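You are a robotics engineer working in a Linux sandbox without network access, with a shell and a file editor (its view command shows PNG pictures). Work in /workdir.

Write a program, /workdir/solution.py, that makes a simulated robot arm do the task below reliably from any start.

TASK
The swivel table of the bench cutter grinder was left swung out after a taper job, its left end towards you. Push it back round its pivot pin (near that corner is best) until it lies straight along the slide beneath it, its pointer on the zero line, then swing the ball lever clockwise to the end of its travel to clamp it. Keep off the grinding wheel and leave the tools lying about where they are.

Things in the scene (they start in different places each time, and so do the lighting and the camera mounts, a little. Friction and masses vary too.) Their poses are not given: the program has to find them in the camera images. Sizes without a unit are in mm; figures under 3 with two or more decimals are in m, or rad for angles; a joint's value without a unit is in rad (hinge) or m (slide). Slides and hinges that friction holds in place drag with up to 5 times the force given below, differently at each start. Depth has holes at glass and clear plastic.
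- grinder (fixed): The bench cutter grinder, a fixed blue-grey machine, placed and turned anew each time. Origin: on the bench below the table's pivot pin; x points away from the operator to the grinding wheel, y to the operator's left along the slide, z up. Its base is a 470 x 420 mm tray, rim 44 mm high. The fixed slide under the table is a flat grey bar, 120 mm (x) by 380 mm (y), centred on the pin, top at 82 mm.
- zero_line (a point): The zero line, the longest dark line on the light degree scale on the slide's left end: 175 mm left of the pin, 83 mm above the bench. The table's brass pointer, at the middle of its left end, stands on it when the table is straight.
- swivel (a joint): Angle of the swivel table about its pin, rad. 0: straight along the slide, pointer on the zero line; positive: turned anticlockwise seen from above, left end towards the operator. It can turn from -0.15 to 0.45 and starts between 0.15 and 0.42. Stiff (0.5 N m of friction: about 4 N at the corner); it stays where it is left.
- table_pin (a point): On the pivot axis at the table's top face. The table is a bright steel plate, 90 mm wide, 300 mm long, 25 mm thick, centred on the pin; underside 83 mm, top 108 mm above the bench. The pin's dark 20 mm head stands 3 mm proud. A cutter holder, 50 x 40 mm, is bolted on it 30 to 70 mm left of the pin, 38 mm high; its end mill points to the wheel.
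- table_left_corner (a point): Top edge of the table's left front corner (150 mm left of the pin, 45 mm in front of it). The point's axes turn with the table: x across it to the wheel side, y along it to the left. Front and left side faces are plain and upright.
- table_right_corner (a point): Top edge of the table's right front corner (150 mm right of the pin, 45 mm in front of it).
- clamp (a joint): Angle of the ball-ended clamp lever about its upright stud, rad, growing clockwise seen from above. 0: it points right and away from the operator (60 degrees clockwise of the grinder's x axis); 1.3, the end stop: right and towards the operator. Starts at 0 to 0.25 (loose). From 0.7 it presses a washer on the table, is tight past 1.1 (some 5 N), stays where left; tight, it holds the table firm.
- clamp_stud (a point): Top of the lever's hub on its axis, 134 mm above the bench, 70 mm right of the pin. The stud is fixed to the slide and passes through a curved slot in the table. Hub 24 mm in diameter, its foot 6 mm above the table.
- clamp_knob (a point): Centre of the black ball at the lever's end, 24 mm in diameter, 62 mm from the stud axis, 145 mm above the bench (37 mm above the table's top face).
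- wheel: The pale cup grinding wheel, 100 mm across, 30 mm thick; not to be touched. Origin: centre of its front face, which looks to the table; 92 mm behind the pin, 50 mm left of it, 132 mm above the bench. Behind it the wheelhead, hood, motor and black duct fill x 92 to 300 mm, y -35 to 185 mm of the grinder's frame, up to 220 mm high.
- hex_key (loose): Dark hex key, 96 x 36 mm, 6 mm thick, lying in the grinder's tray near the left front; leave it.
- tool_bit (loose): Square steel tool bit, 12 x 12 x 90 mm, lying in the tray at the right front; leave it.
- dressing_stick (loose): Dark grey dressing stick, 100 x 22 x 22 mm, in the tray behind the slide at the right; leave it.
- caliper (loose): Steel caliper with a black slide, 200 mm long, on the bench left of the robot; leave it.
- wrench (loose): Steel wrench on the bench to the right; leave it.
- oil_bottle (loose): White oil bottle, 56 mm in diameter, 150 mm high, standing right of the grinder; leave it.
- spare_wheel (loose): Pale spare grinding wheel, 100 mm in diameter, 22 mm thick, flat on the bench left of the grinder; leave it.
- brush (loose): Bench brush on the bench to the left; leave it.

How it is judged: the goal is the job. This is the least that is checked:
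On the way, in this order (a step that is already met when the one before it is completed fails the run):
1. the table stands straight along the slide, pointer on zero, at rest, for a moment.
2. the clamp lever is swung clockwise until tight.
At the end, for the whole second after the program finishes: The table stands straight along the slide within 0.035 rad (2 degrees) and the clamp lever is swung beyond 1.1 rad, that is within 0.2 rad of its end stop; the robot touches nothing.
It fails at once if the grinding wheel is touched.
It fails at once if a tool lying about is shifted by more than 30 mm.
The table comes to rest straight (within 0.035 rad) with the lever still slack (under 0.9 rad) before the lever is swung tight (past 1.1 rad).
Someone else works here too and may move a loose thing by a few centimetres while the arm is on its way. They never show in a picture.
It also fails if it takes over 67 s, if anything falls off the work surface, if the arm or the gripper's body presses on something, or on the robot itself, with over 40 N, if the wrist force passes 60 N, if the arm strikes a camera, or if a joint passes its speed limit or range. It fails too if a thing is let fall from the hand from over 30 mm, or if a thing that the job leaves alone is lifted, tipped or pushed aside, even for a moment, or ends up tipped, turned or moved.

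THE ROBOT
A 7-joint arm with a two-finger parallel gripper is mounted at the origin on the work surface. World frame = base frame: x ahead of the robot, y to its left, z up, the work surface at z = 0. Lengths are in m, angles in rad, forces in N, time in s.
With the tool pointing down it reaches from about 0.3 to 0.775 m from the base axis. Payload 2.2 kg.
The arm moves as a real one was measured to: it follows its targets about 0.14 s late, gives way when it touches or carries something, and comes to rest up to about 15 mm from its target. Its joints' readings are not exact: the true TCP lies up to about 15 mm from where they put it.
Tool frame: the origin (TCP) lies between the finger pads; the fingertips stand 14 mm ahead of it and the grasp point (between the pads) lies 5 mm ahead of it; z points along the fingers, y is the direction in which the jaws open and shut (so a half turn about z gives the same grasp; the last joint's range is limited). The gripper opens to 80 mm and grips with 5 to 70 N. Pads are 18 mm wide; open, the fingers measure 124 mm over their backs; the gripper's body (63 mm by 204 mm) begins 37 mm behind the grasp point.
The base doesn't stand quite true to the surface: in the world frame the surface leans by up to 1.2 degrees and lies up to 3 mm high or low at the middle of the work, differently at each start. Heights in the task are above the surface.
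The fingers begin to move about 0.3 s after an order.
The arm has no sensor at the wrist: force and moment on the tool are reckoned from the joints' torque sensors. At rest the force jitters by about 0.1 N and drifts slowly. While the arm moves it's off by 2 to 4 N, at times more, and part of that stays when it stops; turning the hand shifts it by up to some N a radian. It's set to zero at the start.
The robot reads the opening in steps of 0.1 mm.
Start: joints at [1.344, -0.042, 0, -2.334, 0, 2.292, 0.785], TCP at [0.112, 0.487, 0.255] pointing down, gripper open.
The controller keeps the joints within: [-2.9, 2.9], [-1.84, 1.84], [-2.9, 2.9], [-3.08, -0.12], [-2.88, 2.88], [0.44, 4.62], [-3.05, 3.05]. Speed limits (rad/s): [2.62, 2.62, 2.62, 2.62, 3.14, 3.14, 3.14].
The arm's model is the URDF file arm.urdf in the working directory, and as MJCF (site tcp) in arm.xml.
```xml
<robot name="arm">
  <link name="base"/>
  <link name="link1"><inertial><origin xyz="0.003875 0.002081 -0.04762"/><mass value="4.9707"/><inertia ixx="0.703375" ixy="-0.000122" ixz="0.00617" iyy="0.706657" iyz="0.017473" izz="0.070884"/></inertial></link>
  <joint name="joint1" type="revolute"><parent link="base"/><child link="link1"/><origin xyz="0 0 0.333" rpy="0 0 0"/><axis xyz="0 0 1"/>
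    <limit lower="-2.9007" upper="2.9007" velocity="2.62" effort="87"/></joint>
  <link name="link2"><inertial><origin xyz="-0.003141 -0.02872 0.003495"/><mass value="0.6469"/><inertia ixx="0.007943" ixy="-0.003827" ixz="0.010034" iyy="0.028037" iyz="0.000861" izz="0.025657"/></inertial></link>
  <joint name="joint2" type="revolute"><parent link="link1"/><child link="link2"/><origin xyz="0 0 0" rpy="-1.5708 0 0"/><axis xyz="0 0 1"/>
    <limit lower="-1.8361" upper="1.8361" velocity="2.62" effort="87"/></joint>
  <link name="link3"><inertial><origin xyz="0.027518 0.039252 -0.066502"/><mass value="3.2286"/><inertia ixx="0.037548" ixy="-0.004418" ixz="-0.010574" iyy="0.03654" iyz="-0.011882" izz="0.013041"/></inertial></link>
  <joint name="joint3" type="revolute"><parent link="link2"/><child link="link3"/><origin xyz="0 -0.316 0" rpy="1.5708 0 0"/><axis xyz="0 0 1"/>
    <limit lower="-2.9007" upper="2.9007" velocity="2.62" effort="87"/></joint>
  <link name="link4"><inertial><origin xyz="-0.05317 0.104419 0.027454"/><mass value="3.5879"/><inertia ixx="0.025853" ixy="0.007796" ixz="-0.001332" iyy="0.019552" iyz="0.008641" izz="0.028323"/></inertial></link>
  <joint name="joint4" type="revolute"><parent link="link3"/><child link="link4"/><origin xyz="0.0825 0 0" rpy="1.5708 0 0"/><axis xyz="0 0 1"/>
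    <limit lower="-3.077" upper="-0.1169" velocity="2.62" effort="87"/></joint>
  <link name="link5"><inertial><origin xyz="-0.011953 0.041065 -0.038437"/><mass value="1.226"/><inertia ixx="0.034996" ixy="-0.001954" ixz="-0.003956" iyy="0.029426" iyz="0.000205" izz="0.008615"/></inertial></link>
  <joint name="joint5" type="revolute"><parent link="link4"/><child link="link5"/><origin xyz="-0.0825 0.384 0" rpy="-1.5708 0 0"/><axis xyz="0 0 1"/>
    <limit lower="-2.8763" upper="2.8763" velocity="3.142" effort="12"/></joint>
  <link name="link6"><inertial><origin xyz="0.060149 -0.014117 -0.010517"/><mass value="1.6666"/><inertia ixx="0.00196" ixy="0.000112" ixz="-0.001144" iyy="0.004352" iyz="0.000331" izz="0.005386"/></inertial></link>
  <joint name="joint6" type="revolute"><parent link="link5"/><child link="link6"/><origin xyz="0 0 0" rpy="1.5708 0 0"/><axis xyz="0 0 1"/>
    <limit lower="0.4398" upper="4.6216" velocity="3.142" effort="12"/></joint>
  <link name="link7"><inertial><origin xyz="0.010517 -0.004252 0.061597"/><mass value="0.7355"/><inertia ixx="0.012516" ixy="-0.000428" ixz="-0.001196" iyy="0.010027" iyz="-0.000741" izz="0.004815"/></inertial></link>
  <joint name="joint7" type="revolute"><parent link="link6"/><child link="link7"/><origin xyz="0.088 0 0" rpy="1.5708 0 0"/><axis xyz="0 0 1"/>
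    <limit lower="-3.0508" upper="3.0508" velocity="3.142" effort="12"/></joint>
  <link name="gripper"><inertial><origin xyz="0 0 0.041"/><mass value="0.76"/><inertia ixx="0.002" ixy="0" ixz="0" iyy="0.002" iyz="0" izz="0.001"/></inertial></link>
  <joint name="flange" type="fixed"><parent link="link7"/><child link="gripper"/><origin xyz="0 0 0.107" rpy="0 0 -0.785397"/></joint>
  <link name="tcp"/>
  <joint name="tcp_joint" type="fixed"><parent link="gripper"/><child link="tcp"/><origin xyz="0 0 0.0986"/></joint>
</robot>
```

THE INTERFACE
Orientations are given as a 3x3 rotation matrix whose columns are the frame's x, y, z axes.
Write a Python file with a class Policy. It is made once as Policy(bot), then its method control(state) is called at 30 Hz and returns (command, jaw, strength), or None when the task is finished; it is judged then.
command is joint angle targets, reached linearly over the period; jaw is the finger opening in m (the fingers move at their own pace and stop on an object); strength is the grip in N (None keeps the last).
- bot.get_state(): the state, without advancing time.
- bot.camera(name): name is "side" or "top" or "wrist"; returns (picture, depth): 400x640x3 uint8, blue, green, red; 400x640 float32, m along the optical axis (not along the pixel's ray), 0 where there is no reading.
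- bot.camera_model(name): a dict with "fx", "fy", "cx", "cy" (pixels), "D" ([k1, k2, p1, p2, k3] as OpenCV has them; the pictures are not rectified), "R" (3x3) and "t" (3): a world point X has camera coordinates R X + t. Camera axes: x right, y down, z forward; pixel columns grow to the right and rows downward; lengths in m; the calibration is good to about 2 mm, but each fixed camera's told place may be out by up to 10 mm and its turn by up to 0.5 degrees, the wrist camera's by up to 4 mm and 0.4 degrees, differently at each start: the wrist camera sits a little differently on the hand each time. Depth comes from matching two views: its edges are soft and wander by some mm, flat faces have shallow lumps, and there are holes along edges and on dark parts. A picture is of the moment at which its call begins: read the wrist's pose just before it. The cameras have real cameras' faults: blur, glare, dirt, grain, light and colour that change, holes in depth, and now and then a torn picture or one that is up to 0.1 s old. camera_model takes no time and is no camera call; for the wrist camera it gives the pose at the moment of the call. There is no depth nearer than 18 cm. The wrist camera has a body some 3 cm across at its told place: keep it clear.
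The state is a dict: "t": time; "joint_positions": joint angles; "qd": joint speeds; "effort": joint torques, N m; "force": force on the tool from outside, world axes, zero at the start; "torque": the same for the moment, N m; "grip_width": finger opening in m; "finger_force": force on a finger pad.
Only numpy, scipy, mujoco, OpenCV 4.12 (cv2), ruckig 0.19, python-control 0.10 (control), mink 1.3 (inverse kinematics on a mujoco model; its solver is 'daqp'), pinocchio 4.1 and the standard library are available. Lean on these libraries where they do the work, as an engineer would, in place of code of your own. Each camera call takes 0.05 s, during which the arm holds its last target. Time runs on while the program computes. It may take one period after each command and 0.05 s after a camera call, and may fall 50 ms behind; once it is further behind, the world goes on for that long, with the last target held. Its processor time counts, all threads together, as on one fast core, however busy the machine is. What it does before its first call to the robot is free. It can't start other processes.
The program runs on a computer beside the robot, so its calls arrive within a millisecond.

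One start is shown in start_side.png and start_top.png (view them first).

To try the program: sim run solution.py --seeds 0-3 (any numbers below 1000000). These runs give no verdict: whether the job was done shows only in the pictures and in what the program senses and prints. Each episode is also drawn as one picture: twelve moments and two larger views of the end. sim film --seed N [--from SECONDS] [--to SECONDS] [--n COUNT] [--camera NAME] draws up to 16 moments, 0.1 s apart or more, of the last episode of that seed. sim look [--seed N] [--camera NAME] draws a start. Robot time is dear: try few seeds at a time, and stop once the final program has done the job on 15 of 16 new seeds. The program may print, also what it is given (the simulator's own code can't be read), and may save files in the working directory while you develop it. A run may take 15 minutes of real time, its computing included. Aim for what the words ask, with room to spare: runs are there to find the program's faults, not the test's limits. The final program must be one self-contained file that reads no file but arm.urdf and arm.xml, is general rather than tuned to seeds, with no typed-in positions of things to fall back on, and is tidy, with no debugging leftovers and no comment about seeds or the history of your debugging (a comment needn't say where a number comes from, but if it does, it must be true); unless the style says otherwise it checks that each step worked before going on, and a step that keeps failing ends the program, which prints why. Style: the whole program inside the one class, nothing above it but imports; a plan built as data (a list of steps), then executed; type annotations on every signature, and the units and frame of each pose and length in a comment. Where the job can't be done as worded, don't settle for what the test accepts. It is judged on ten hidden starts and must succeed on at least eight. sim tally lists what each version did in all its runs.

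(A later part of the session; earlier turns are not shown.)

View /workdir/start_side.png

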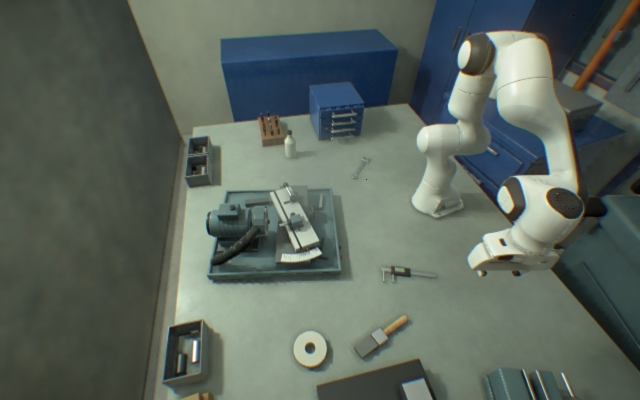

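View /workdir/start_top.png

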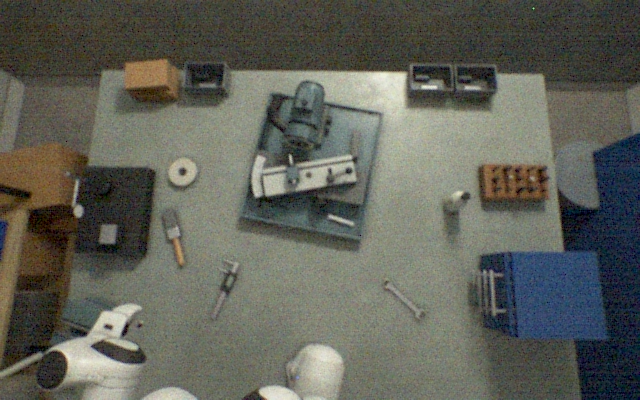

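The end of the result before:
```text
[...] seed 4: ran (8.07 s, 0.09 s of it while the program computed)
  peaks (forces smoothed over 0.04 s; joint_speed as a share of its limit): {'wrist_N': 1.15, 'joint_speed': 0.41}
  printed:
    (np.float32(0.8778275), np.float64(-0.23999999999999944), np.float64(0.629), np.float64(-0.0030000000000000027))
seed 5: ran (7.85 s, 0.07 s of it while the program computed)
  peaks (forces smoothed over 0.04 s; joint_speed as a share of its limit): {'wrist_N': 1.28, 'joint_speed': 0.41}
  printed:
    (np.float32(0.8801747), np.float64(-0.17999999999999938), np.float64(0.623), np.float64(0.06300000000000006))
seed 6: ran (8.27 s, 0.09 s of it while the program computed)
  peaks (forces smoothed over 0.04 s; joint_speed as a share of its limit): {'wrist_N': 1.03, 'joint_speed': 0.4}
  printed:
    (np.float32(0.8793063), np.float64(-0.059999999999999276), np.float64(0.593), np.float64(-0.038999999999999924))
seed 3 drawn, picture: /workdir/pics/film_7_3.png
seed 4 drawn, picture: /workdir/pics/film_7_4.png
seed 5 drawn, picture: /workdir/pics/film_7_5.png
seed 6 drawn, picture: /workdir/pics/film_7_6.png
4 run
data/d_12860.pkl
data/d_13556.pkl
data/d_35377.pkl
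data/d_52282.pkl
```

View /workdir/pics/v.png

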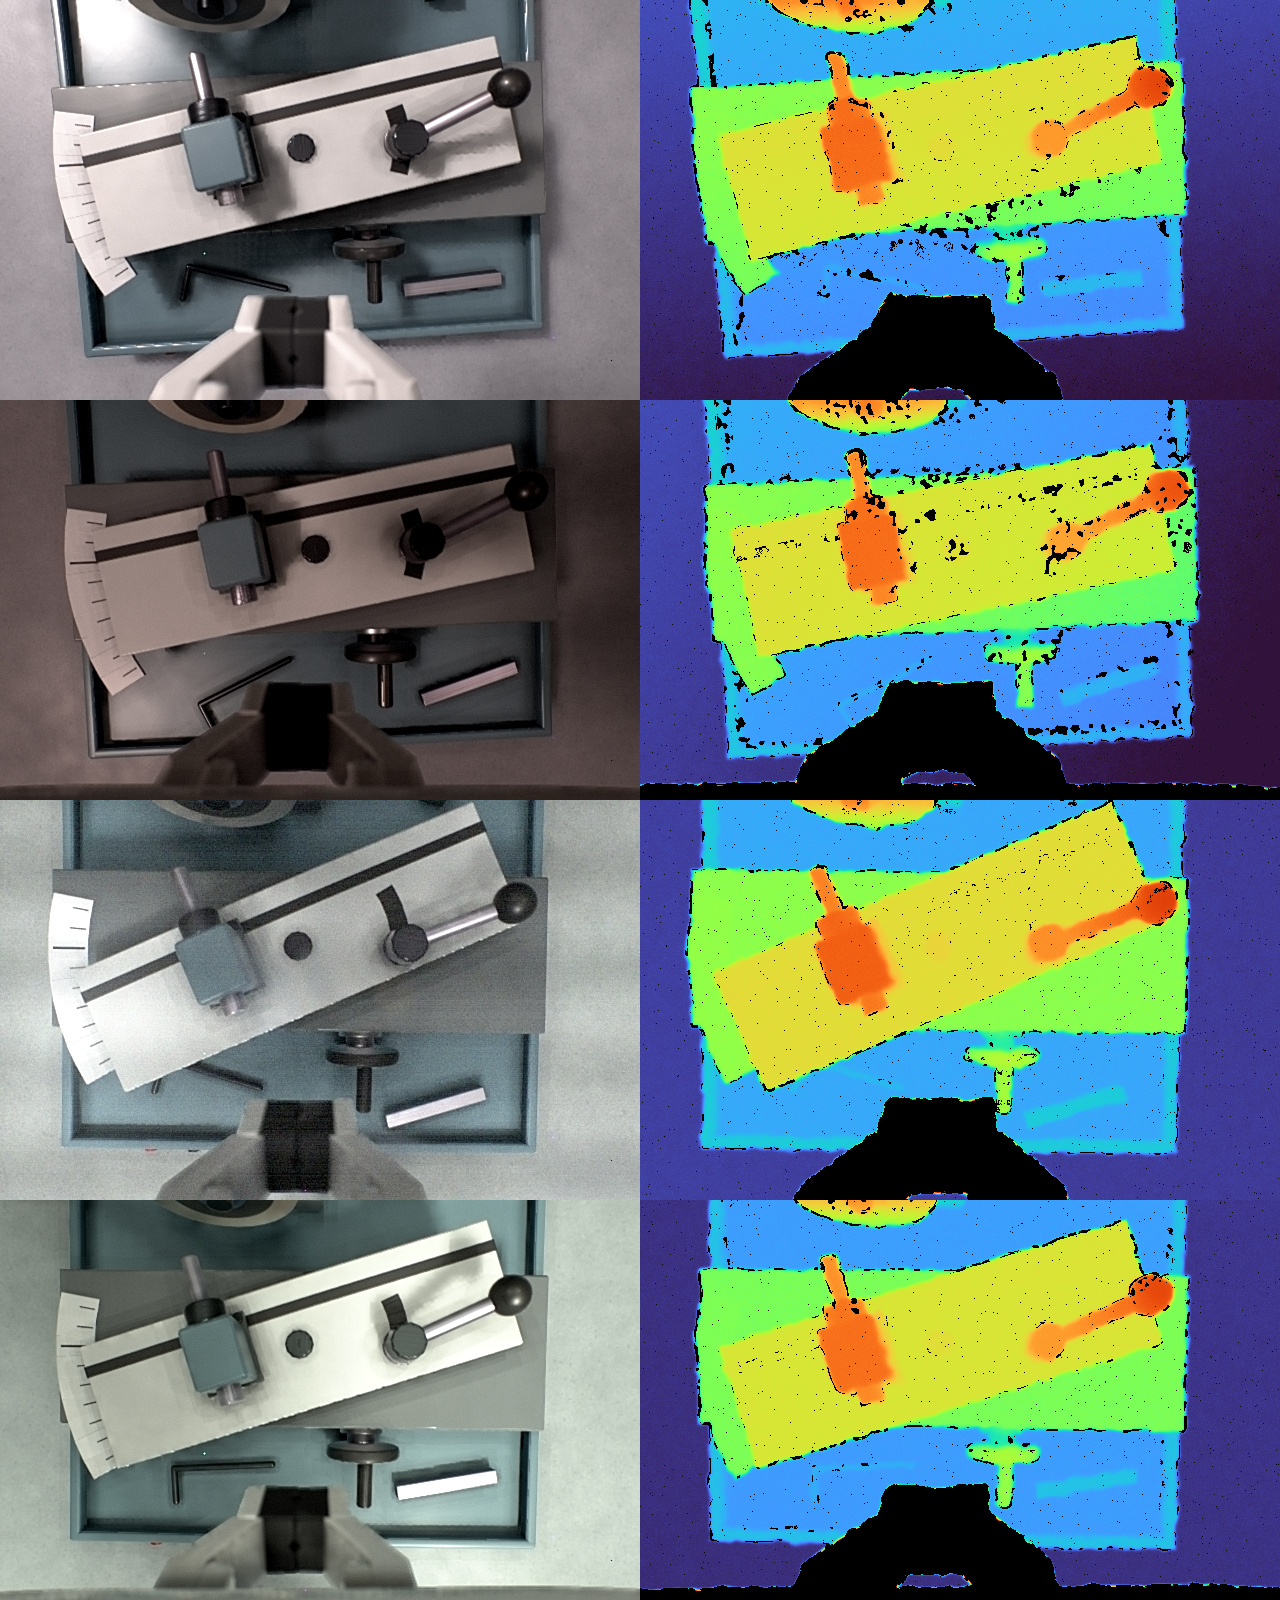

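```bash
cd /workdir; cat > solution.py <<'E'
from collections import deque
from typing import Callable, Iterator, NamedTuple, Optional

import cv2
import mink
import mujoco
import numpy as np
import ruckig
from scipy import ndimage
from scipy.optimize import least_squares
from scipy.spatial.transform import Rotation


class Policy:
    """Push the grinder's swivel table straight, then swing its clamp lever tight.

    Both are pushed with the shut fingers, and measured from above with the wrist camera
    after every push.

    Units: m, rad, N, s. A pose is a 4x4 matrix. Frames:
      world    the robot's base frame.
      grinder  origin on the bench below the pin, x to the wheel, y left along the slide, z up.
      table    the grinder frame turned about z by the swivel angle.
      lever    origin on the bench below the stud, x along the lever, z up.
    """

    class Failure(Exception):
        """The job cannot go on; the message says why."""

    class Step(NamedTuple):
        name: str
        action: Callable[[], Iterator[np.ndarray]]  # yields joint targets, rad
        fault: Callable[[], Optional[str]]          # what is still wrong, None if nothing
        tries: int

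    PERIOD = 1 / 30                      # s
    LAG_TICKS = 5                        # periods by which the arm trails its targets
    GRIP = 40.0                          # N, holds the fingers shut
    LAST_START = 54.0                    # s, a try begun later would not end in time

    # The grinder. Lengths in m; heights are z in the grinder frame.
    TRAY_FRONT, TRAY_HALF_WIDTH, TRAY_TOP = -0.17, 0.21, 0.035   # grinder x, y, z
    SLIDE_HALF = np.array([0.060, 0.190])                        # grinder x, y
    TABLE_HALF = np.array([0.045, 0.150])                        # table x, y
    SLIDE_TOP, TABLE_TOP = 0.082, 0.108
    STUD = np.array([0.0, -0.070, 0.0])                          # grinder frame
    LEVER_LENGTH, BALL_RADIUS = 0.062, 0.012
    LEVER_ZERO = -np.pi / 3              # rad, heading of the lever at clamp angle 0, grinder frame
    CLAMP_STOP = 1.3                     # rad

    # TCP positions in m, and the hand's turn about z in rad, each in the frame named.
    VIEW_TCP, VIEW_TILT = np.array([-0.05, 0.0, 0.275]), 0.317   # grinder; tilt aims the camera down
    LEFT_TCP, LEFT_TURN = np.array([-0.060, 0.122, 0.109]), -0.45    # table; body clears the holder
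    RIGHT_TCP, RIGHT_TURN = np.array([-0.057, -0.122, 0.109]), 0.2   # table; body clears the hub
    LEVER_TCP, LEVER_TURN = np.array([0.062, 0.021, 0.146]), np.pi / 2   # lever; behind the ball
    HOVER_HEIGHT = 0.20                  # m, grinder z of a TCP that passes over holder and lever
    STAND_OFF = 0.017                    # m, gap between the fingers and a part on the way down or up

    FIRST_AIM = 0.06                     # rad, the first push stops this short of zero
    STRAIGHT = 0.010                     # rad, swivel angle that needs no further push
    STRAIGHT_ENOUGH = 0.025              # rad, swivel angle accepted late, or after clamping
    TIGHT = 1.22                         # rad, clamp angle that counts as at the stop
    TABLE_FORCE, LEVER_FORCE = 38.0, 32.0    # N, a push ends at this force

    def __init__(self, bot: object) -> None:
        model = mujoco.MjModel.from_xml_path("arm.xml")
        self.sensed = mink.Configuration(model)
        self.solver = mink.Configuration(model)
        self.tcp_task = mink.FrameTask("tcp", "site", position_cost=1.0, orientation_cost=0.5)
        self.elbow_task = mink.PostureTask(model, cost=[0, 0, 0.05, 0, 0, 0, 0])
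        self.elbow_task.set_target(np.zeros(7))
        self.limits = [mink.ConfigurationLimit(model, min_distance_from_limits=0.05)]

        self.bot = bot
        self.state = bot.get_state()
        self.command = np.array(self.state["joint_positions"])   # rad
        self.goals = deque([self.tcp_pose()], maxlen=self.LAG_TICKS)   # latest TCP goals, world
        self.trim = np.zeros(3)          # m, world; added to the goal to cancel the arm's sag

        self.grinder: Optional[np.ndarray] = None   # pose of the grinder frame, world
        self.swivel: Optional[float] = None         # rad, as last seen
        self.clamp: Optional[float] = None          # rad, as last seen
        self.push_error: dict[int, float] = {}      # rad, seen minus felt swivel, by push direction

        self.plan = [
            self.Step("find the grinder", self.find_grinder, self.grinder_fault, 4),
            self.Step("survey the table", self.survey, self.survey_fault, 2),
            self.Step("straighten the table", self.push_table, self.table_fault, 5),
            self.Step("tighten the clamp", self.push_lever, self.clamp_fault, 3),
            self.Step("check the clamped table", self.measure, self.result_fault, 2),
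        ]
        self.targets = self.execute()

    def control(self, state: dict) -> Optional[tuple[np.ndarray, float, float]]:
        self.state = state
        target = next(self.targets, None)
        return None if target is None else (target, 0.0, self.GRIP)

    def execute(self) -> Iterator[np.ndarray]:
        """Run the plan, repeating each step until its check passes or its tries run out."""
        for step in self.plan:
            try:
                for _ in range(step.tries):
                    yield from step.action()
                    fault = step.fault()
                    if fault is None or self.state["t"] > self.LAST_START:
                        break
                if fault is not None:
                    raise self.Failure(fault)
            except self.Failure as failure:
                print(f"Could not {step.name}: {failure}.")
                return
        print(f"Done: table at {self.swivel:+.3f} rad, clamp lever at {self.clamp:.2f} rad.")

    # ---- Steps and their checks

    def find_grinder(self) -> Iterator[np.ndarray]:
        yield self.command
        self.grinder = self.locate_from_top()

    def grinder_fault(self) -> Optional[str]:
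        return "nothing in the top view matches its shape" if self.grinder is None else None

    def survey(self) -> Iterator[np.ndarray]:
        """Swing round to the grinder, well over the things on the bench, and take a first look."""
        above = self.pose([0.0, 0.0, 0.04]) @ self.view_pose()   # world
        yield from self.swing_to(above)
        yield from self.look()

    def survey_fault(self) -> Optional[str]:
        return f"the lever already bites, at {self.clamp:.2f} rad" if self.clamp > 0.7 else None

    def push_table(self) -> Iterator[np.ndarray]:
        """Push the front face near the left corner, or near the right one if past zero.

        The first push at a corner stops short. Where the table is then seen to stand
        calibrates the next push against the errors of arm and camera.
        """
        direction = -1 if self.swivel > 0 else 1
        contact = (self.hand_pose(self.LEFT_TCP, self.LEFT_TURN) if direction < 0
                   else self.hand_pose(self.RIGHT_TCP, self.RIGHT_TURN))   # table frame
        if direction in self.push_error:
            aim = -self.push_error[direction]
        elif -direction in self.push_error:   # an error across the table mirrors at its other end
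            aim = self.push_error[-direction] - direction * self.STRAIGHT
        else:
            aim = -direction * self.FIRST_AIM
        felt = yield from self.push_round(self.grinder, contact, self.swivel, aim, direction,
                                          self.TABLE_FORCE)
        yield from self.look()
        self.push_error[direction] = self.swivel - felt

    def table_fault(self) -> Optional[str]:
        late = self.state["t"] > self.LAST_START - 12.0
        if abs(self.swivel) > (self.STRAIGHT_ENOUGH if late else self.STRAIGHT):
            return f"it stands at {self.swivel:+.3f} rad"
        return None

    def push_lever(self) -> Iterator[np.ndarray]:
        """Push the ball clockwise, aiming past the end stop so that the stop ends the push."""
        pivot = self.grinder @ self.pose(self.STUD, self.LEVER_ZERO)   # world
        contact = self.hand_pose(self.LEVER_TCP, self.LEVER_TURN)      # lever frame
        yield from self.push_round(pivot, contact, -self.clamp, -self.CLAMP_STOP - 0.2, -1,
                                   self.LEVER_FORCE)
        yield from self.look()

    def clamp_fault(self) -> Optional[str]:
        return f"the lever stands at {self.clamp:.2f} rad" if self.clamp < self.TIGHT else None

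    def result_fault(self) -> Optional[str]:
        if abs(self.swivel) > self.STRAIGHT_ENOUGH:
            return f"it has moved to {self.swivel:+.3f} rad"
        return self.clamp_fault()

    def look(self) -> Iterator[np.ndarray]:
        yield from self.move_to(self.view_pose(), 0.35)
        yield from self.measure()

    def measure(self) -> Iterator[np.ndarray]:
        """Let the arm come to rest and take the median of three good wrist pictures."""
        for _ in range(12):
            yield self.command
        readings = []
        for _ in range(10):
            reading = self.read_wrist_picture()
            if reading is not None:
                readings.append(reading)
            yield self.command
            if len(readings) == 3:
                break
        else:
            raise self.Failure("the wrist camera cannot make out table, slide and lever")
        poses, swivels, clamps = zip(*readings)
        if self.swivel is None:   # the frame is then kept, so that push_error stays valid
            self.grinder = poses[np.argsort(swivels)[1]]
        self.swivel, self.clamp = float(np.median(swivels)), float(np.median(clamps))

    # ---- Perception

    def scan(self, camera: str, frame: np.ndarray) -> tuple[np.ndarray, np.ndarray, np.ndarray]:
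        """Take a depth picture: camera position (m), each pixel's ray, and depth (m).

        Position and rays are in the frame whose world pose is given; a pixel sees the point
        position + depth * ray.
        """
        model = self.bot.camera_model(camera)
        _, depth = self.bot.camera(camera)
        matrix = np.array([[model["fx"], 0, model["cx"]], [0, model["fy"], model["cy"]], [0, 0, 1]])
        pixels = np.indices(depth.shape, np.float32)[::-1].reshape(2, -1).T
        flat = cv2.undistortPoints(pixels[:, None].copy(), matrix, np.asarray(model["D"], float))
        rays = np.dstack([flat.reshape(*depth.shape, 2), np.ones(depth.shape)])
        to_camera = np.eye(4)
        to_camera[:3, :3], to_camera[:3, 3] = model["R"], model["t"]
        camera_pose = np.linalg.inv(to_camera @ frame)
        return camera_pose[:3, 3], rays @ camera_pose[:3, :3].T, depth

    @staticmethod
    def fit_plane(points: np.ndarray, level: float, bands: tuple[float, ...]) -> np.ndarray:
        """(a, b, c) of the plane z = a x + b y + c near z = level, in narrowing bands (m)."""
        design = np.c_[points[:, :2], np.ones(len(points))]
        plane = np.array([0.0, 0.0, level])
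        for band in bands:
            near = np.abs(points[:, 2] - design @ plane) < band
            plane = np.linalg.lstsq(design[near], points[near, 2], rcond=None)[0]
        return plane

    def locate_from_top(self) -> Optional[np.ndarray]:
        """Rough world pose of the grinder, by matching its relief to the top camera's depth."""
        low, high, cell = np.array([0.15, -0.6, -0.05]), np.array([1.1, 0.6, 0.27]), 0.006   # m, world
        eye, rays, depth = self.scan("top", np.eye(4))
        points = (eye + rays * depth[..., None])[depth > 0]
        points = points[np.all((points > low) & (points < high), axis=1)]
        bench = self.fit_plane(points, 0.0, (0.025, 0.012, 0.008, 0.006))
        relief = np.zeros(((high - low)[:2] / cell).astype(int) + 1, np.float32)
        cells = ((points - low)[:, :2] / cell).astype(int)
        np.maximum.at(relief, tuple(cells.T), points[:, 2] - points[:, :2] @ bench[:2] - bench[2])

        reach = 40   # cells from the pin to the template's edge
        grid = np.moveaxis(np.mgrid[-reach:reach + 1, -reach:reach + 1], 0, -1) * cell
        best_score, best = 0.7, None
        for yaw in np.arange(-1.2, 1.2, 0.03):
            template = self.grinder_relief(grid @ self.turn(yaw))
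            _, score, _, (column, row) = cv2.minMaxLoc(
                cv2.matchTemplate(relief, template, cv2.TM_CCOEFF_NORMED))
            if score > best_score:
                pin = low[:2] + (np.array([row, column]) + reach + 0.5) * cell   # m, world
                best_score, best = score, self.pose([*pin, pin @ bench[:2] + bench[2]], yaw)
        return best

    def grinder_relief(self, spots: np.ndarray) -> np.ndarray:
        """Rough height (m) of the machine, table swung out, at x, y spots (m, grinder frame)."""
        x, y = spots[..., 0], spots[..., 1]
        relief = np.zeros(x.shape, np.float32)
        relief[(x > self.TRAY_FRONT) & (np.abs(y) < self.TRAY_HALF_WIDTH)] = self.TRAY_TOP
        relief[np.all(np.abs(spots) < self.SLIDE_HALF, axis=-1)] = self.SLIDE_TOP
        relief[np.all(np.abs(spots @ self.turn(0.28)) < self.TABLE_HALF, axis=-1)] = self.TABLE_TOP
        relief[(x > 0.092) & (np.abs(y - 0.05) < 0.055)] = 0.19   # wheel and motor
        return relief

    def read_wrist_picture(self) -> Optional[tuple[np.ndarray, float, float]]:
        """Grinder pose (world), swivel and clamp angles (rad); None if the picture is unclear."""
        eye, rays, depth = self.scan("wrist", self.grinder)
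        valid = depth > 0
        points = eye + rays * depth[..., None]   # m, grinder frame as known so far
        level = self.level_frame(points[::2, ::2][valid[::2, ::2]])
        if level is None:
            return None
        # From here on, positions are in m in the levelled frame.
        eye, rays = (eye - level[:3, 3]) @ level[:3, :3], rays @ level[:3, :3]
        points = eye + rays * depth[..., None]
        gap, nearest = ndimage.distance_transform_edt(~valid, return_indices=True)
        heights = cv2.medianBlur(points[..., 2][tuple(nearest)].astype(np.float32), 3)

        table_edge = self.outline(eye, rays, heights, gap < 3, self.TABLE_TOP)
        slide_edge = self.outline(eye, rays, heights, gap < 3, self.SLIDE_TOP)
        face = self.largest_patch(np.abs(heights - self.TABLE_TOP) < 0.005) & valid
        if face.sum() < 5000:
            return None
        centre, (width, length), degrees = cv2.minAreaRect(points[face][:, :2].astype(np.float32))
        heading = np.radians((degrees + (90 if width < length else 0)) % 180 - 90)
        table = self.fit_rectangle(table_edge, self.TABLE_HALF, centre, np.array([heading]))
        slide = self.fit_rectangle(slide_edge, self.SLIDE_HALF, centre, np.arange(-0.15, 0.15, 0.01))
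        if table is None or slide is None or np.linalg.norm((table - slide)[:2]) > 0.005:
            return None

        refined = self.pose([*table[:2], 0.0], slide[2])
        clamp = self.lever_angle(eye, points[valid], refined @ self.pose(self.STUD, self.LEVER_ZERO))
        if clamp is None:
            return None
        return self.grinder @ level @ refined, table[2] - slide[2], clamp

    def level_frame(self, points: np.ndarray) -> Optional[np.ndarray]:
        """Correction to the grinder frame that makes the seen table top level at its height."""
        points = points[np.all(np.abs(points - [0, 0, self.TABLE_TOP]) < [0.1, 0.16, 0.04], axis=1)]
        middle = points[np.all(np.abs(points[:, :2]) < [0.025, 0.06], axis=1)]
        if len(middle) < 200:
            return None
        a, b, c = self.fit_plane(points, np.median(middle[:, 2]), (0.008, 0.004, 0.002))
        frame = np.eye(4)
        frame[:3, :3] = Rotation.from_rotvec([b, -a, 0.0]).as_matrix()
        frame[:3, 3] = [0.0, 0.0, c] - self.TABLE_TOP * frame[:3, 2]
        return frame

    @staticmethod
    def largest_patch(mask: np.ndarray) -> np.ndarray:
        """The largest connected part of a pixel mask, without thin fringes."""
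        solid = cv2.morphologyEx(mask.astype(np.uint8), cv2.MORPH_OPEN, np.ones((5, 5), np.uint8))
        labels, _ = ndimage.label(solid)
        return labels == 1 + np.argmax(np.bincount(labels.ravel(), minlength=2)[1:])

    @staticmethod
    def outline(eye: np.ndarray, rays: np.ndarray, heights: np.ndarray, trusted: np.ndarray,
                top: float) -> np.ndarray:
        """x, y (m, frame of the rays) of the edges where a face at z = top drops away."""
        raised = (heights > top - 0.013).astype(np.uint8)
        border = cv2.morphologyEx(raised, cv2.MORPH_GRADIENT,
                                  cv2.getStructuringElement(cv2.MORPH_CROSS, (3, 3))) > 0
        own = np.abs(cv2.dilate(heights, np.ones((9, 9), np.uint8)) - top) < 0.006
        edge = rays[border & own & trusted]
        return eye[:2] + edge[:, :2] * (top - eye[2]) / edge[:, 2:]

    def fit_rectangle(self, edge: np.ndarray, half: np.ndarray, centre: tuple[float, float],
                      headings: np.ndarray) -> Optional[np.ndarray]:
        """x, y (m) and heading (rad) of a rectangle, in the frame of its edge points.

        The fit starts at the best of the headings. Its fourth parameter is the margin by which
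        soft depth edges swell the outline.
        """
        def misses(fit: np.ndarray) -> np.ndarray:
            return np.max(np.abs((edge - fit[:2]) @ self.turn(fit[2])) - half, axis=1) - fit[3]

        starts = [np.array([*centre, heading, 0.0]) for heading in headings]
        fit = starts[np.argmax([np.sum(np.abs(misses(start)) < 0.004) for start in starts])]
        for band in (0.008, 0.003):   # m
            edge = edge[np.abs(misses(fit)) < band]
            if len(edge) < 400:
                return None
            fit = least_squares(misses, fit, loss="soft_l1", f_scale=0.001).x
        return fit[:3]

    def lever_angle(self, eye: np.ndarray, points: np.ndarray, slack: np.ndarray) -> Optional[float]:
        """Clamp angle (rad). Eye, points (m) and the lever frame at angle 0 share one frame."""
        points = points[(points[:, 2] > 0.125) & (points[:, 2] < 0.165)]
        radius = np.linalg.norm(points[:, :2] - slack[:2, 3], axis=1)
        sight = (points - eye) / np.linalg.norm(points - eye, axis=1, keepdims=True)
        # The camera sees the skin of rod and ball; their axis lies this much deeper, m.
        deeper = np.where(radius > self.LEVER_LENGTH - self.BALL_RADIUS, 0.008, 0.003)
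        local = (points + sight * deeper[:, None] - slack[:3, 3]) @ slack[:3, :3]
        angles = -np.arctan2(local[:, 1], local[:, 0])
        lever = (radius > 0.022) & (radius < 0.08) & (angles > -0.4) & (angles < self.CLAMP_STOP + 0.4)
        return float(np.median(angles[lever])) if lever.sum() > 100 else None

    # ---- Geometry

    @staticmethod
    def turn(angle: float) -> np.ndarray:
        """2x2 matrix of an anticlockwise turn (rad)."""
        return np.array([[np.cos(angle), -np.sin(angle)], [np.sin(angle), np.cos(angle)]])

    def pose(self, position: np.ndarray | list[float], yaw: float = 0.0) -> np.ndarray:
        """Pose at a position (m), turned about z (rad), in any parent frame."""
        pose = np.eye(4)
        pose[:2, :2], pose[:3, 3] = self.turn(yaw), position
        return pose

    def hand_pose(self, position: np.ndarray, yaw: float, tilt: float = 0.0) -> np.ndarray:
        """TCP pose with the fingers down, tilted (rad) towards the heading yaw (rad)."""
        pose = self.pose(position)
        pose[:3, :3] = Rotation.from_euler("ZYX", [yaw, -tilt, np.pi]).as_matrix()
        return pose

    def view_pose(self) -> np.ndarray:
        """TCP pose (world) from which the wrist camera looks straight down on the pin."""
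        return self.grinder @ self.hand_pose(self.VIEW_TCP, 0.0, self.VIEW_TILT)

    def tcp_pose(self) -> np.ndarray:
        """TCP pose (world) by the joint readings."""
        self.sensed.update(np.array(self.state["joint_positions"]))
        return self.sensed.get_transform_frame_to_world("tcp", "site").as_matrix()

    def joints_for(self, pose: np.ndarray) -> np.ndarray:
        """Joint angles (rad) near the last command that put the TCP at a world pose."""
        self.solver.update(self.command)
        self.tcp_task.set_target(mink.SE3.from_matrix(pose))
        for _ in range(100):
            step = mink.solve_ik(self.solver, [self.tcp_task, self.elbow_task], 1.0, "daqp",
                                 damping=1e-5, limits=self.limits)
            self.solver.integrate_inplace(step, 0.2 / max(0.2, np.abs(step).max()))
            if np.abs(self.tcp_task.compute_error(self.solver)).max() < 1e-4:
                return self.solver.q
        raise self.Failure("the pose it needs is out of the arm's reach")

    # ---- Motion

    def progress(self, speed: float, acceleration: float) -> Iterator[float]:
        """Share of a move done at each period, within a speed (1/s) and acceleration (1/s^2)."""
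        request, trajectory = ruckig.InputParameter(1), ruckig.Trajectory(1)
        request.current_position, request.target_position = [0.0], [1.0]
        request.max_velocity, request.max_acceleration = [speed], [acceleration]
        request.max_jerk = [8 * acceleration]
        ruckig.Ruckig(1).calculate(request, trajectory)
        for time in np.arange(self.PERIOD, trajectory.duration, self.PERIOD):
            yield trajectory.at_time(time)[0][0]
        yield 1.0

    def swing_to(self, pose: np.ndarray) -> Iterator[np.ndarray]:
        """Move in joint space to a TCP pose (world)."""
        start, change = self.command, self.joints_for(pose) - self.command   # rad
        span = max(np.abs(change).max(), 0.01)
        for share in self.progress(1.1 / span, 2.0 / span):
            self.command = start + share * change
            yield self.command
        self.goals.extend([pose] * self.LAG_TICKS)

    def track(self, goal: np.ndarray, trimmed: np.ndarray) -> np.ndarray:
        """Joint target for a TCP goal (world).

        The position error is integrated away in the world directions that the 3x3 projection
        `trimmed` lets through.
        """
        error = (self.goals[0] - self.tcp_pose())[:3, 3]   # m, world
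        self.trim = np.clip(self.trim + 2.5 * self.PERIOD * trimmed @ error, -0.02, 0.02)
        self.goals.append(goal)
        self.command = self.joints_for(self.pose(self.trim) @ goal)
        return self.command

    def move_to(self, pose: np.ndarray, speed: float,
                force_limit: float = np.inf) -> Iterator[np.ndarray]:
        """Move straight to a TCP pose (world) at up to speed (m/s).

        Returns False, at once, if something pushes the tool up by more than force_limit (N).
        """
        start, unloaded = self.goals[-1], self.state["force"][2]
        shift = (pose - start)[:3, 3]                                          # m, world
        twist = Rotation.from_matrix(pose[:3, :3] @ start[:3, :3].T).as_rotvec()   # rad, world
        span = max(np.linalg.norm(shift), 0.25 * np.linalg.norm(twist), 0.001)     # m
        for share in self.progress(speed / span, 0.9 / span):
            goal = self.pose(start[:3, 3] + share * shift)
            goal[:3, :3] = Rotation.from_rotvec(share * twist).as_matrix() @ start[:3, :3]
            yield self.track(goal, np.eye(3))
            if self.state["force"][2] - unloaded > force_limit:
                return False
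        return True

    def push_round(self, pivot: np.ndarray, contact: np.ndarray, start: float, aim: float,
                   direction: int, force_limit: float) -> Iterator[np.ndarray]:
        """Come down behind a hinged part, push it round, back off and rise.

        pivot is the world pose of the part's frame at angle 0 and contact the TCP pose in that
        frame. Angles are in rad, anticlockwise like direction +1. Returns the angle reached,
        by the joint readings.
        """
        clearance = direction * self.STAND_OFF / np.linalg.norm(contact[:2, 3])   # rad
        lift = self.pose([0.0, 0.0, self.HOVER_HEIGHT - contact[2, 3]])           # m, world
        behind = pivot @ self.pose(np.zeros(3), start - clearance) @ contact      # world
        yield from self.move_to(lift @ behind, 0.35)
        if not (yield from self.move_to(behind, 0.10, force_limit=15.0)):
            yield from self.move_to(lift @ behind, 0.25)
            raise self.Failure("the hand met something on its way down")
        for _ in range(10):
            yield self.track(behind, np.eye(3))
        reached = yield from self.sweep(pivot, contact, start - clearance, aim, direction, force_limit)
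        behind = pivot @ self.pose(np.zeros(3), reached - clearance) @ contact
        yield from self.move_to(behind, 0.10)
        for _ in range(self.LAG_TICKS):
            yield self.track(behind, np.eye(3))
        yield from self.move_to(lift @ behind, 0.25)
        return reached

    def sweep(self, pivot: np.ndarray, contact: np.ndarray, angle: float, aim: float,
              direction: int, force_limit: float) -> Iterator[np.ndarray]:
        """Lead the hand round the pivot, ever slower, until it is at the aim or the force limit.

        The arm gives way under load, so the goal runs ahead of the hand as far as it must.
        Arguments and result are as in push_round.
        """
        radius = np.linalg.norm(contact[:2, 3])    # m
        unloaded = np.array(self.state["force"])   # N, world
        speed = 0.0                                # m/s along the arc
        while True:
            spoke = (np.linalg.inv(pivot) @ self.tcp_pose())[:2, 3]   # m, pivot frame
            reached = float(np.angle(complex(*spoke) / complex(*contact[:2, 3])))
            remaining = direction * (aim - reached) * radius          # m
            lead = direction * (angle - reached) * radius             # m
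            load = np.linalg.norm(self.state["force"] - unloaded)     # N
            if remaining < 0.0003 or load > force_limit or lead > 0.06:
                return reached
            wanted = np.clip(min(2.0 * remaining, 0.002 * (force_limit - load)), 0.005, 0.04)
            speed = min(wanted, speed + 0.15 * self.PERIOD)
            angle += direction * speed * self.PERIOD / radius
            along = pivot[:3, :2] @ self.turn(np.pi / 2) @ spoke / np.linalg.norm(spoke)   # world
            yield self.track(pivot @ self.pose(np.zeros(3), angle) @ contact,
                             np.eye(3) - np.outer(along, along))
E
cat > dev/off.py <<'E'
import sys,pickle,glob,time,numpy as np,cv2; sys.path.insert(0,'.')
from solution import Policy
class B:
    def get_state(s): return s.x['st']
    def camera_model(s,n): return s.x['cm']
    def camera(s,n): return s.x['im'],s.x['d']
def overlay(x,G,sw,cl,p,S=2):
    cm=x['cm'];K=np.array([[cm['fx'],0,cm['cx']],[0,cm['fy'],cm['cy']],[0,0,1]]);im=cv2.resize(x['im'],None,fx=S,fy=S,interpolation=cv2.INTER_CUBIC)
    def dots(T,P,c):
        P=np.array(P,float)@T[:3,:3].T+T[:3,3];u=cv2.projectPoints(P,cv2.Rodrigues(cm['R'])[0],cm['t'],K,cm['D'])[0][:,0]
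        for a in u: cv2.circle(im,tuple(np.round((a+.5)*S-.5).astype(int)),2,c,-1)
    dots(G@p.pose([0,0,0],sw),[(a,b,.108) for a in(-.045,.045) for b in np.linspace(-.15,.15,7)]+[(0,0,.111),(0,.15,.108)],(0,0,255))
    dots(G,[(a,b,.082) for a in(-.06,.06) for b in np.linspace(-.19,.19,7)]+[(0,.175,.083),(0,-.07,.134)],(0,255,0))
    dots(G@p.pose(p.STUD,p.LEVER_ZERO-cl),[(.062,0,.145)],(0,255,255));return im
if __name__=='__main__':
  o=[]
  for f in sorted(glob.glob('data/d_*')):
    r=pickle.load(open(f,'rb'));b=B();b.x=r[0];p=Policy(b);p.grinder=p.locate_from_top();print(f,p.grinder[:3,3])
    for i,x in enumerate(r[1:]):
        b.x=x;t=time.process_time();m=p.read_wrist_picture()
        print(None if m is None else (m[0][:3,3].round(4),np.round([np.arctan2(m[0][1,0],m[0][0,0]),m[1],m[2],time.process_time()-t],4)))
        if i==2:o.append(overlay(x,*m,p)[:600,60:1160])
  cv2.imwrite('pics/v.png',np.vstack([np.hstack(o[:2]),np.hstack(o[2:])]))
E
python dev/off.py
```

View /workdir/pics/v.png

```text
data/d_12860.pkl [ 0.555      -0.057       0.00618849]
(array([ 0.5656, -0.0534,  0.0102]), array([0.0522, 0.1718, 0.0998, 0.0661]))
(array([ 0.5657, -0.0535,  0.0102]), array([0.0523, 0.1717, 0.1025, 0.0629]))
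(array([ 0.5655, -0.0535,  0.0099]), array([0.0539, 0.1713, 0.0988, 0.0638]))
(array([ 0.5655, -0.0534,  0.0099]), array([0.0535, 0.1718, 0.0965, 0.0865]))
(array([ 0.5669, -0.0534,  0.0093]), array([0.051 , 0.1725, 0.0966, 0.0648]))
(array([ 0.5669, -0.0532,  0.0093]), array([0.0521, 0.1727, 0.0993, 0.0646]))
data/d_13556.pkl [ 0.621       0.063      -0.00599736]
(array([0.6341, 0.0619, 0.0082]), array([-0.1284,  0.161 ,  0.0959,  0.0613]))
(array([0.634 , 0.062 , 0.0082]), array([-0.1288,  0.1606,  0.0945,  0.0608]))
(array([0.6338, 0.0619, 0.0082]), array([-0.1275,  0.1602,  0.0919,  0.0649]))
(array([0.6338, 0.0619, 0.0083]), array([-0.1268,  0.1596,  0.0926,  0.0665]))
(array([0.6341, 0.0612, 0.0069]), array([-0.129 ,  0.162 ,  0.0911,  0.0643]))
(array([0.6341, 0.0612, 0.0069]), array([-0.1298,  0.1631,  0.0962,  0.064 ]))
data/d_35377.pkl [ 0.597      -0.039      -0.00467448]
(array([ 0.6057, -0.0322,  0.0125]), array([-0.0685,  0.4111,  0.1627,  0.0697]))
(array([ 0.6055, -0.0322,  0.0125]), array([-0.0698,  0.4118,  0.1634,  0.0573]))
(array([ 0.6054, -0.0321,  0.0126]), array([-0.069 ,  0.413 ,  0.157 ,  0.0631]))
(array([ 0.6055, -0.0322,  0.0126]), array([-0.0681,  0.412 ,  0.1544,  0.064 ]))
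(array([ 0.607 , -0.0322,  0.0122]), array([-0.0711,  0.4159,  0.1512,  0.0613]))
(array([ 0.6068, -0.0321,  0.0122]), array([-0.071 ,  0.4144,  0.1613,  0.0601]))
data/d_52282.pkl [ 0.627      -0.003      -0.00623082]
(array([0.6444, 0.0027, 0.0092]), array([-0.2461,  0.3128,  0.0915,  0.0649]))
(array([0.6444, 0.0029, 0.0091]), array([-0.2453,  0.3122,  0.0972,  0.0571]))
(array([0.6444, 0.0035, 0.0089]), array([-0.2487,  0.3154,  0.0857,  0.0635]))
(array([0.6443, 0.0037, 0.0089]), array([-0.2462,  0.3136,  0.0888,  0.0631]))
(array([0.6442, 0.0034, 0.0081]), array([-0.2466,  0.3127,  0.0963,  0.0628]))
(array([0.6443, 0.0031, 0.0081]), array([-0.2468,  0.3139,  0.0875,  0.0615]))
```

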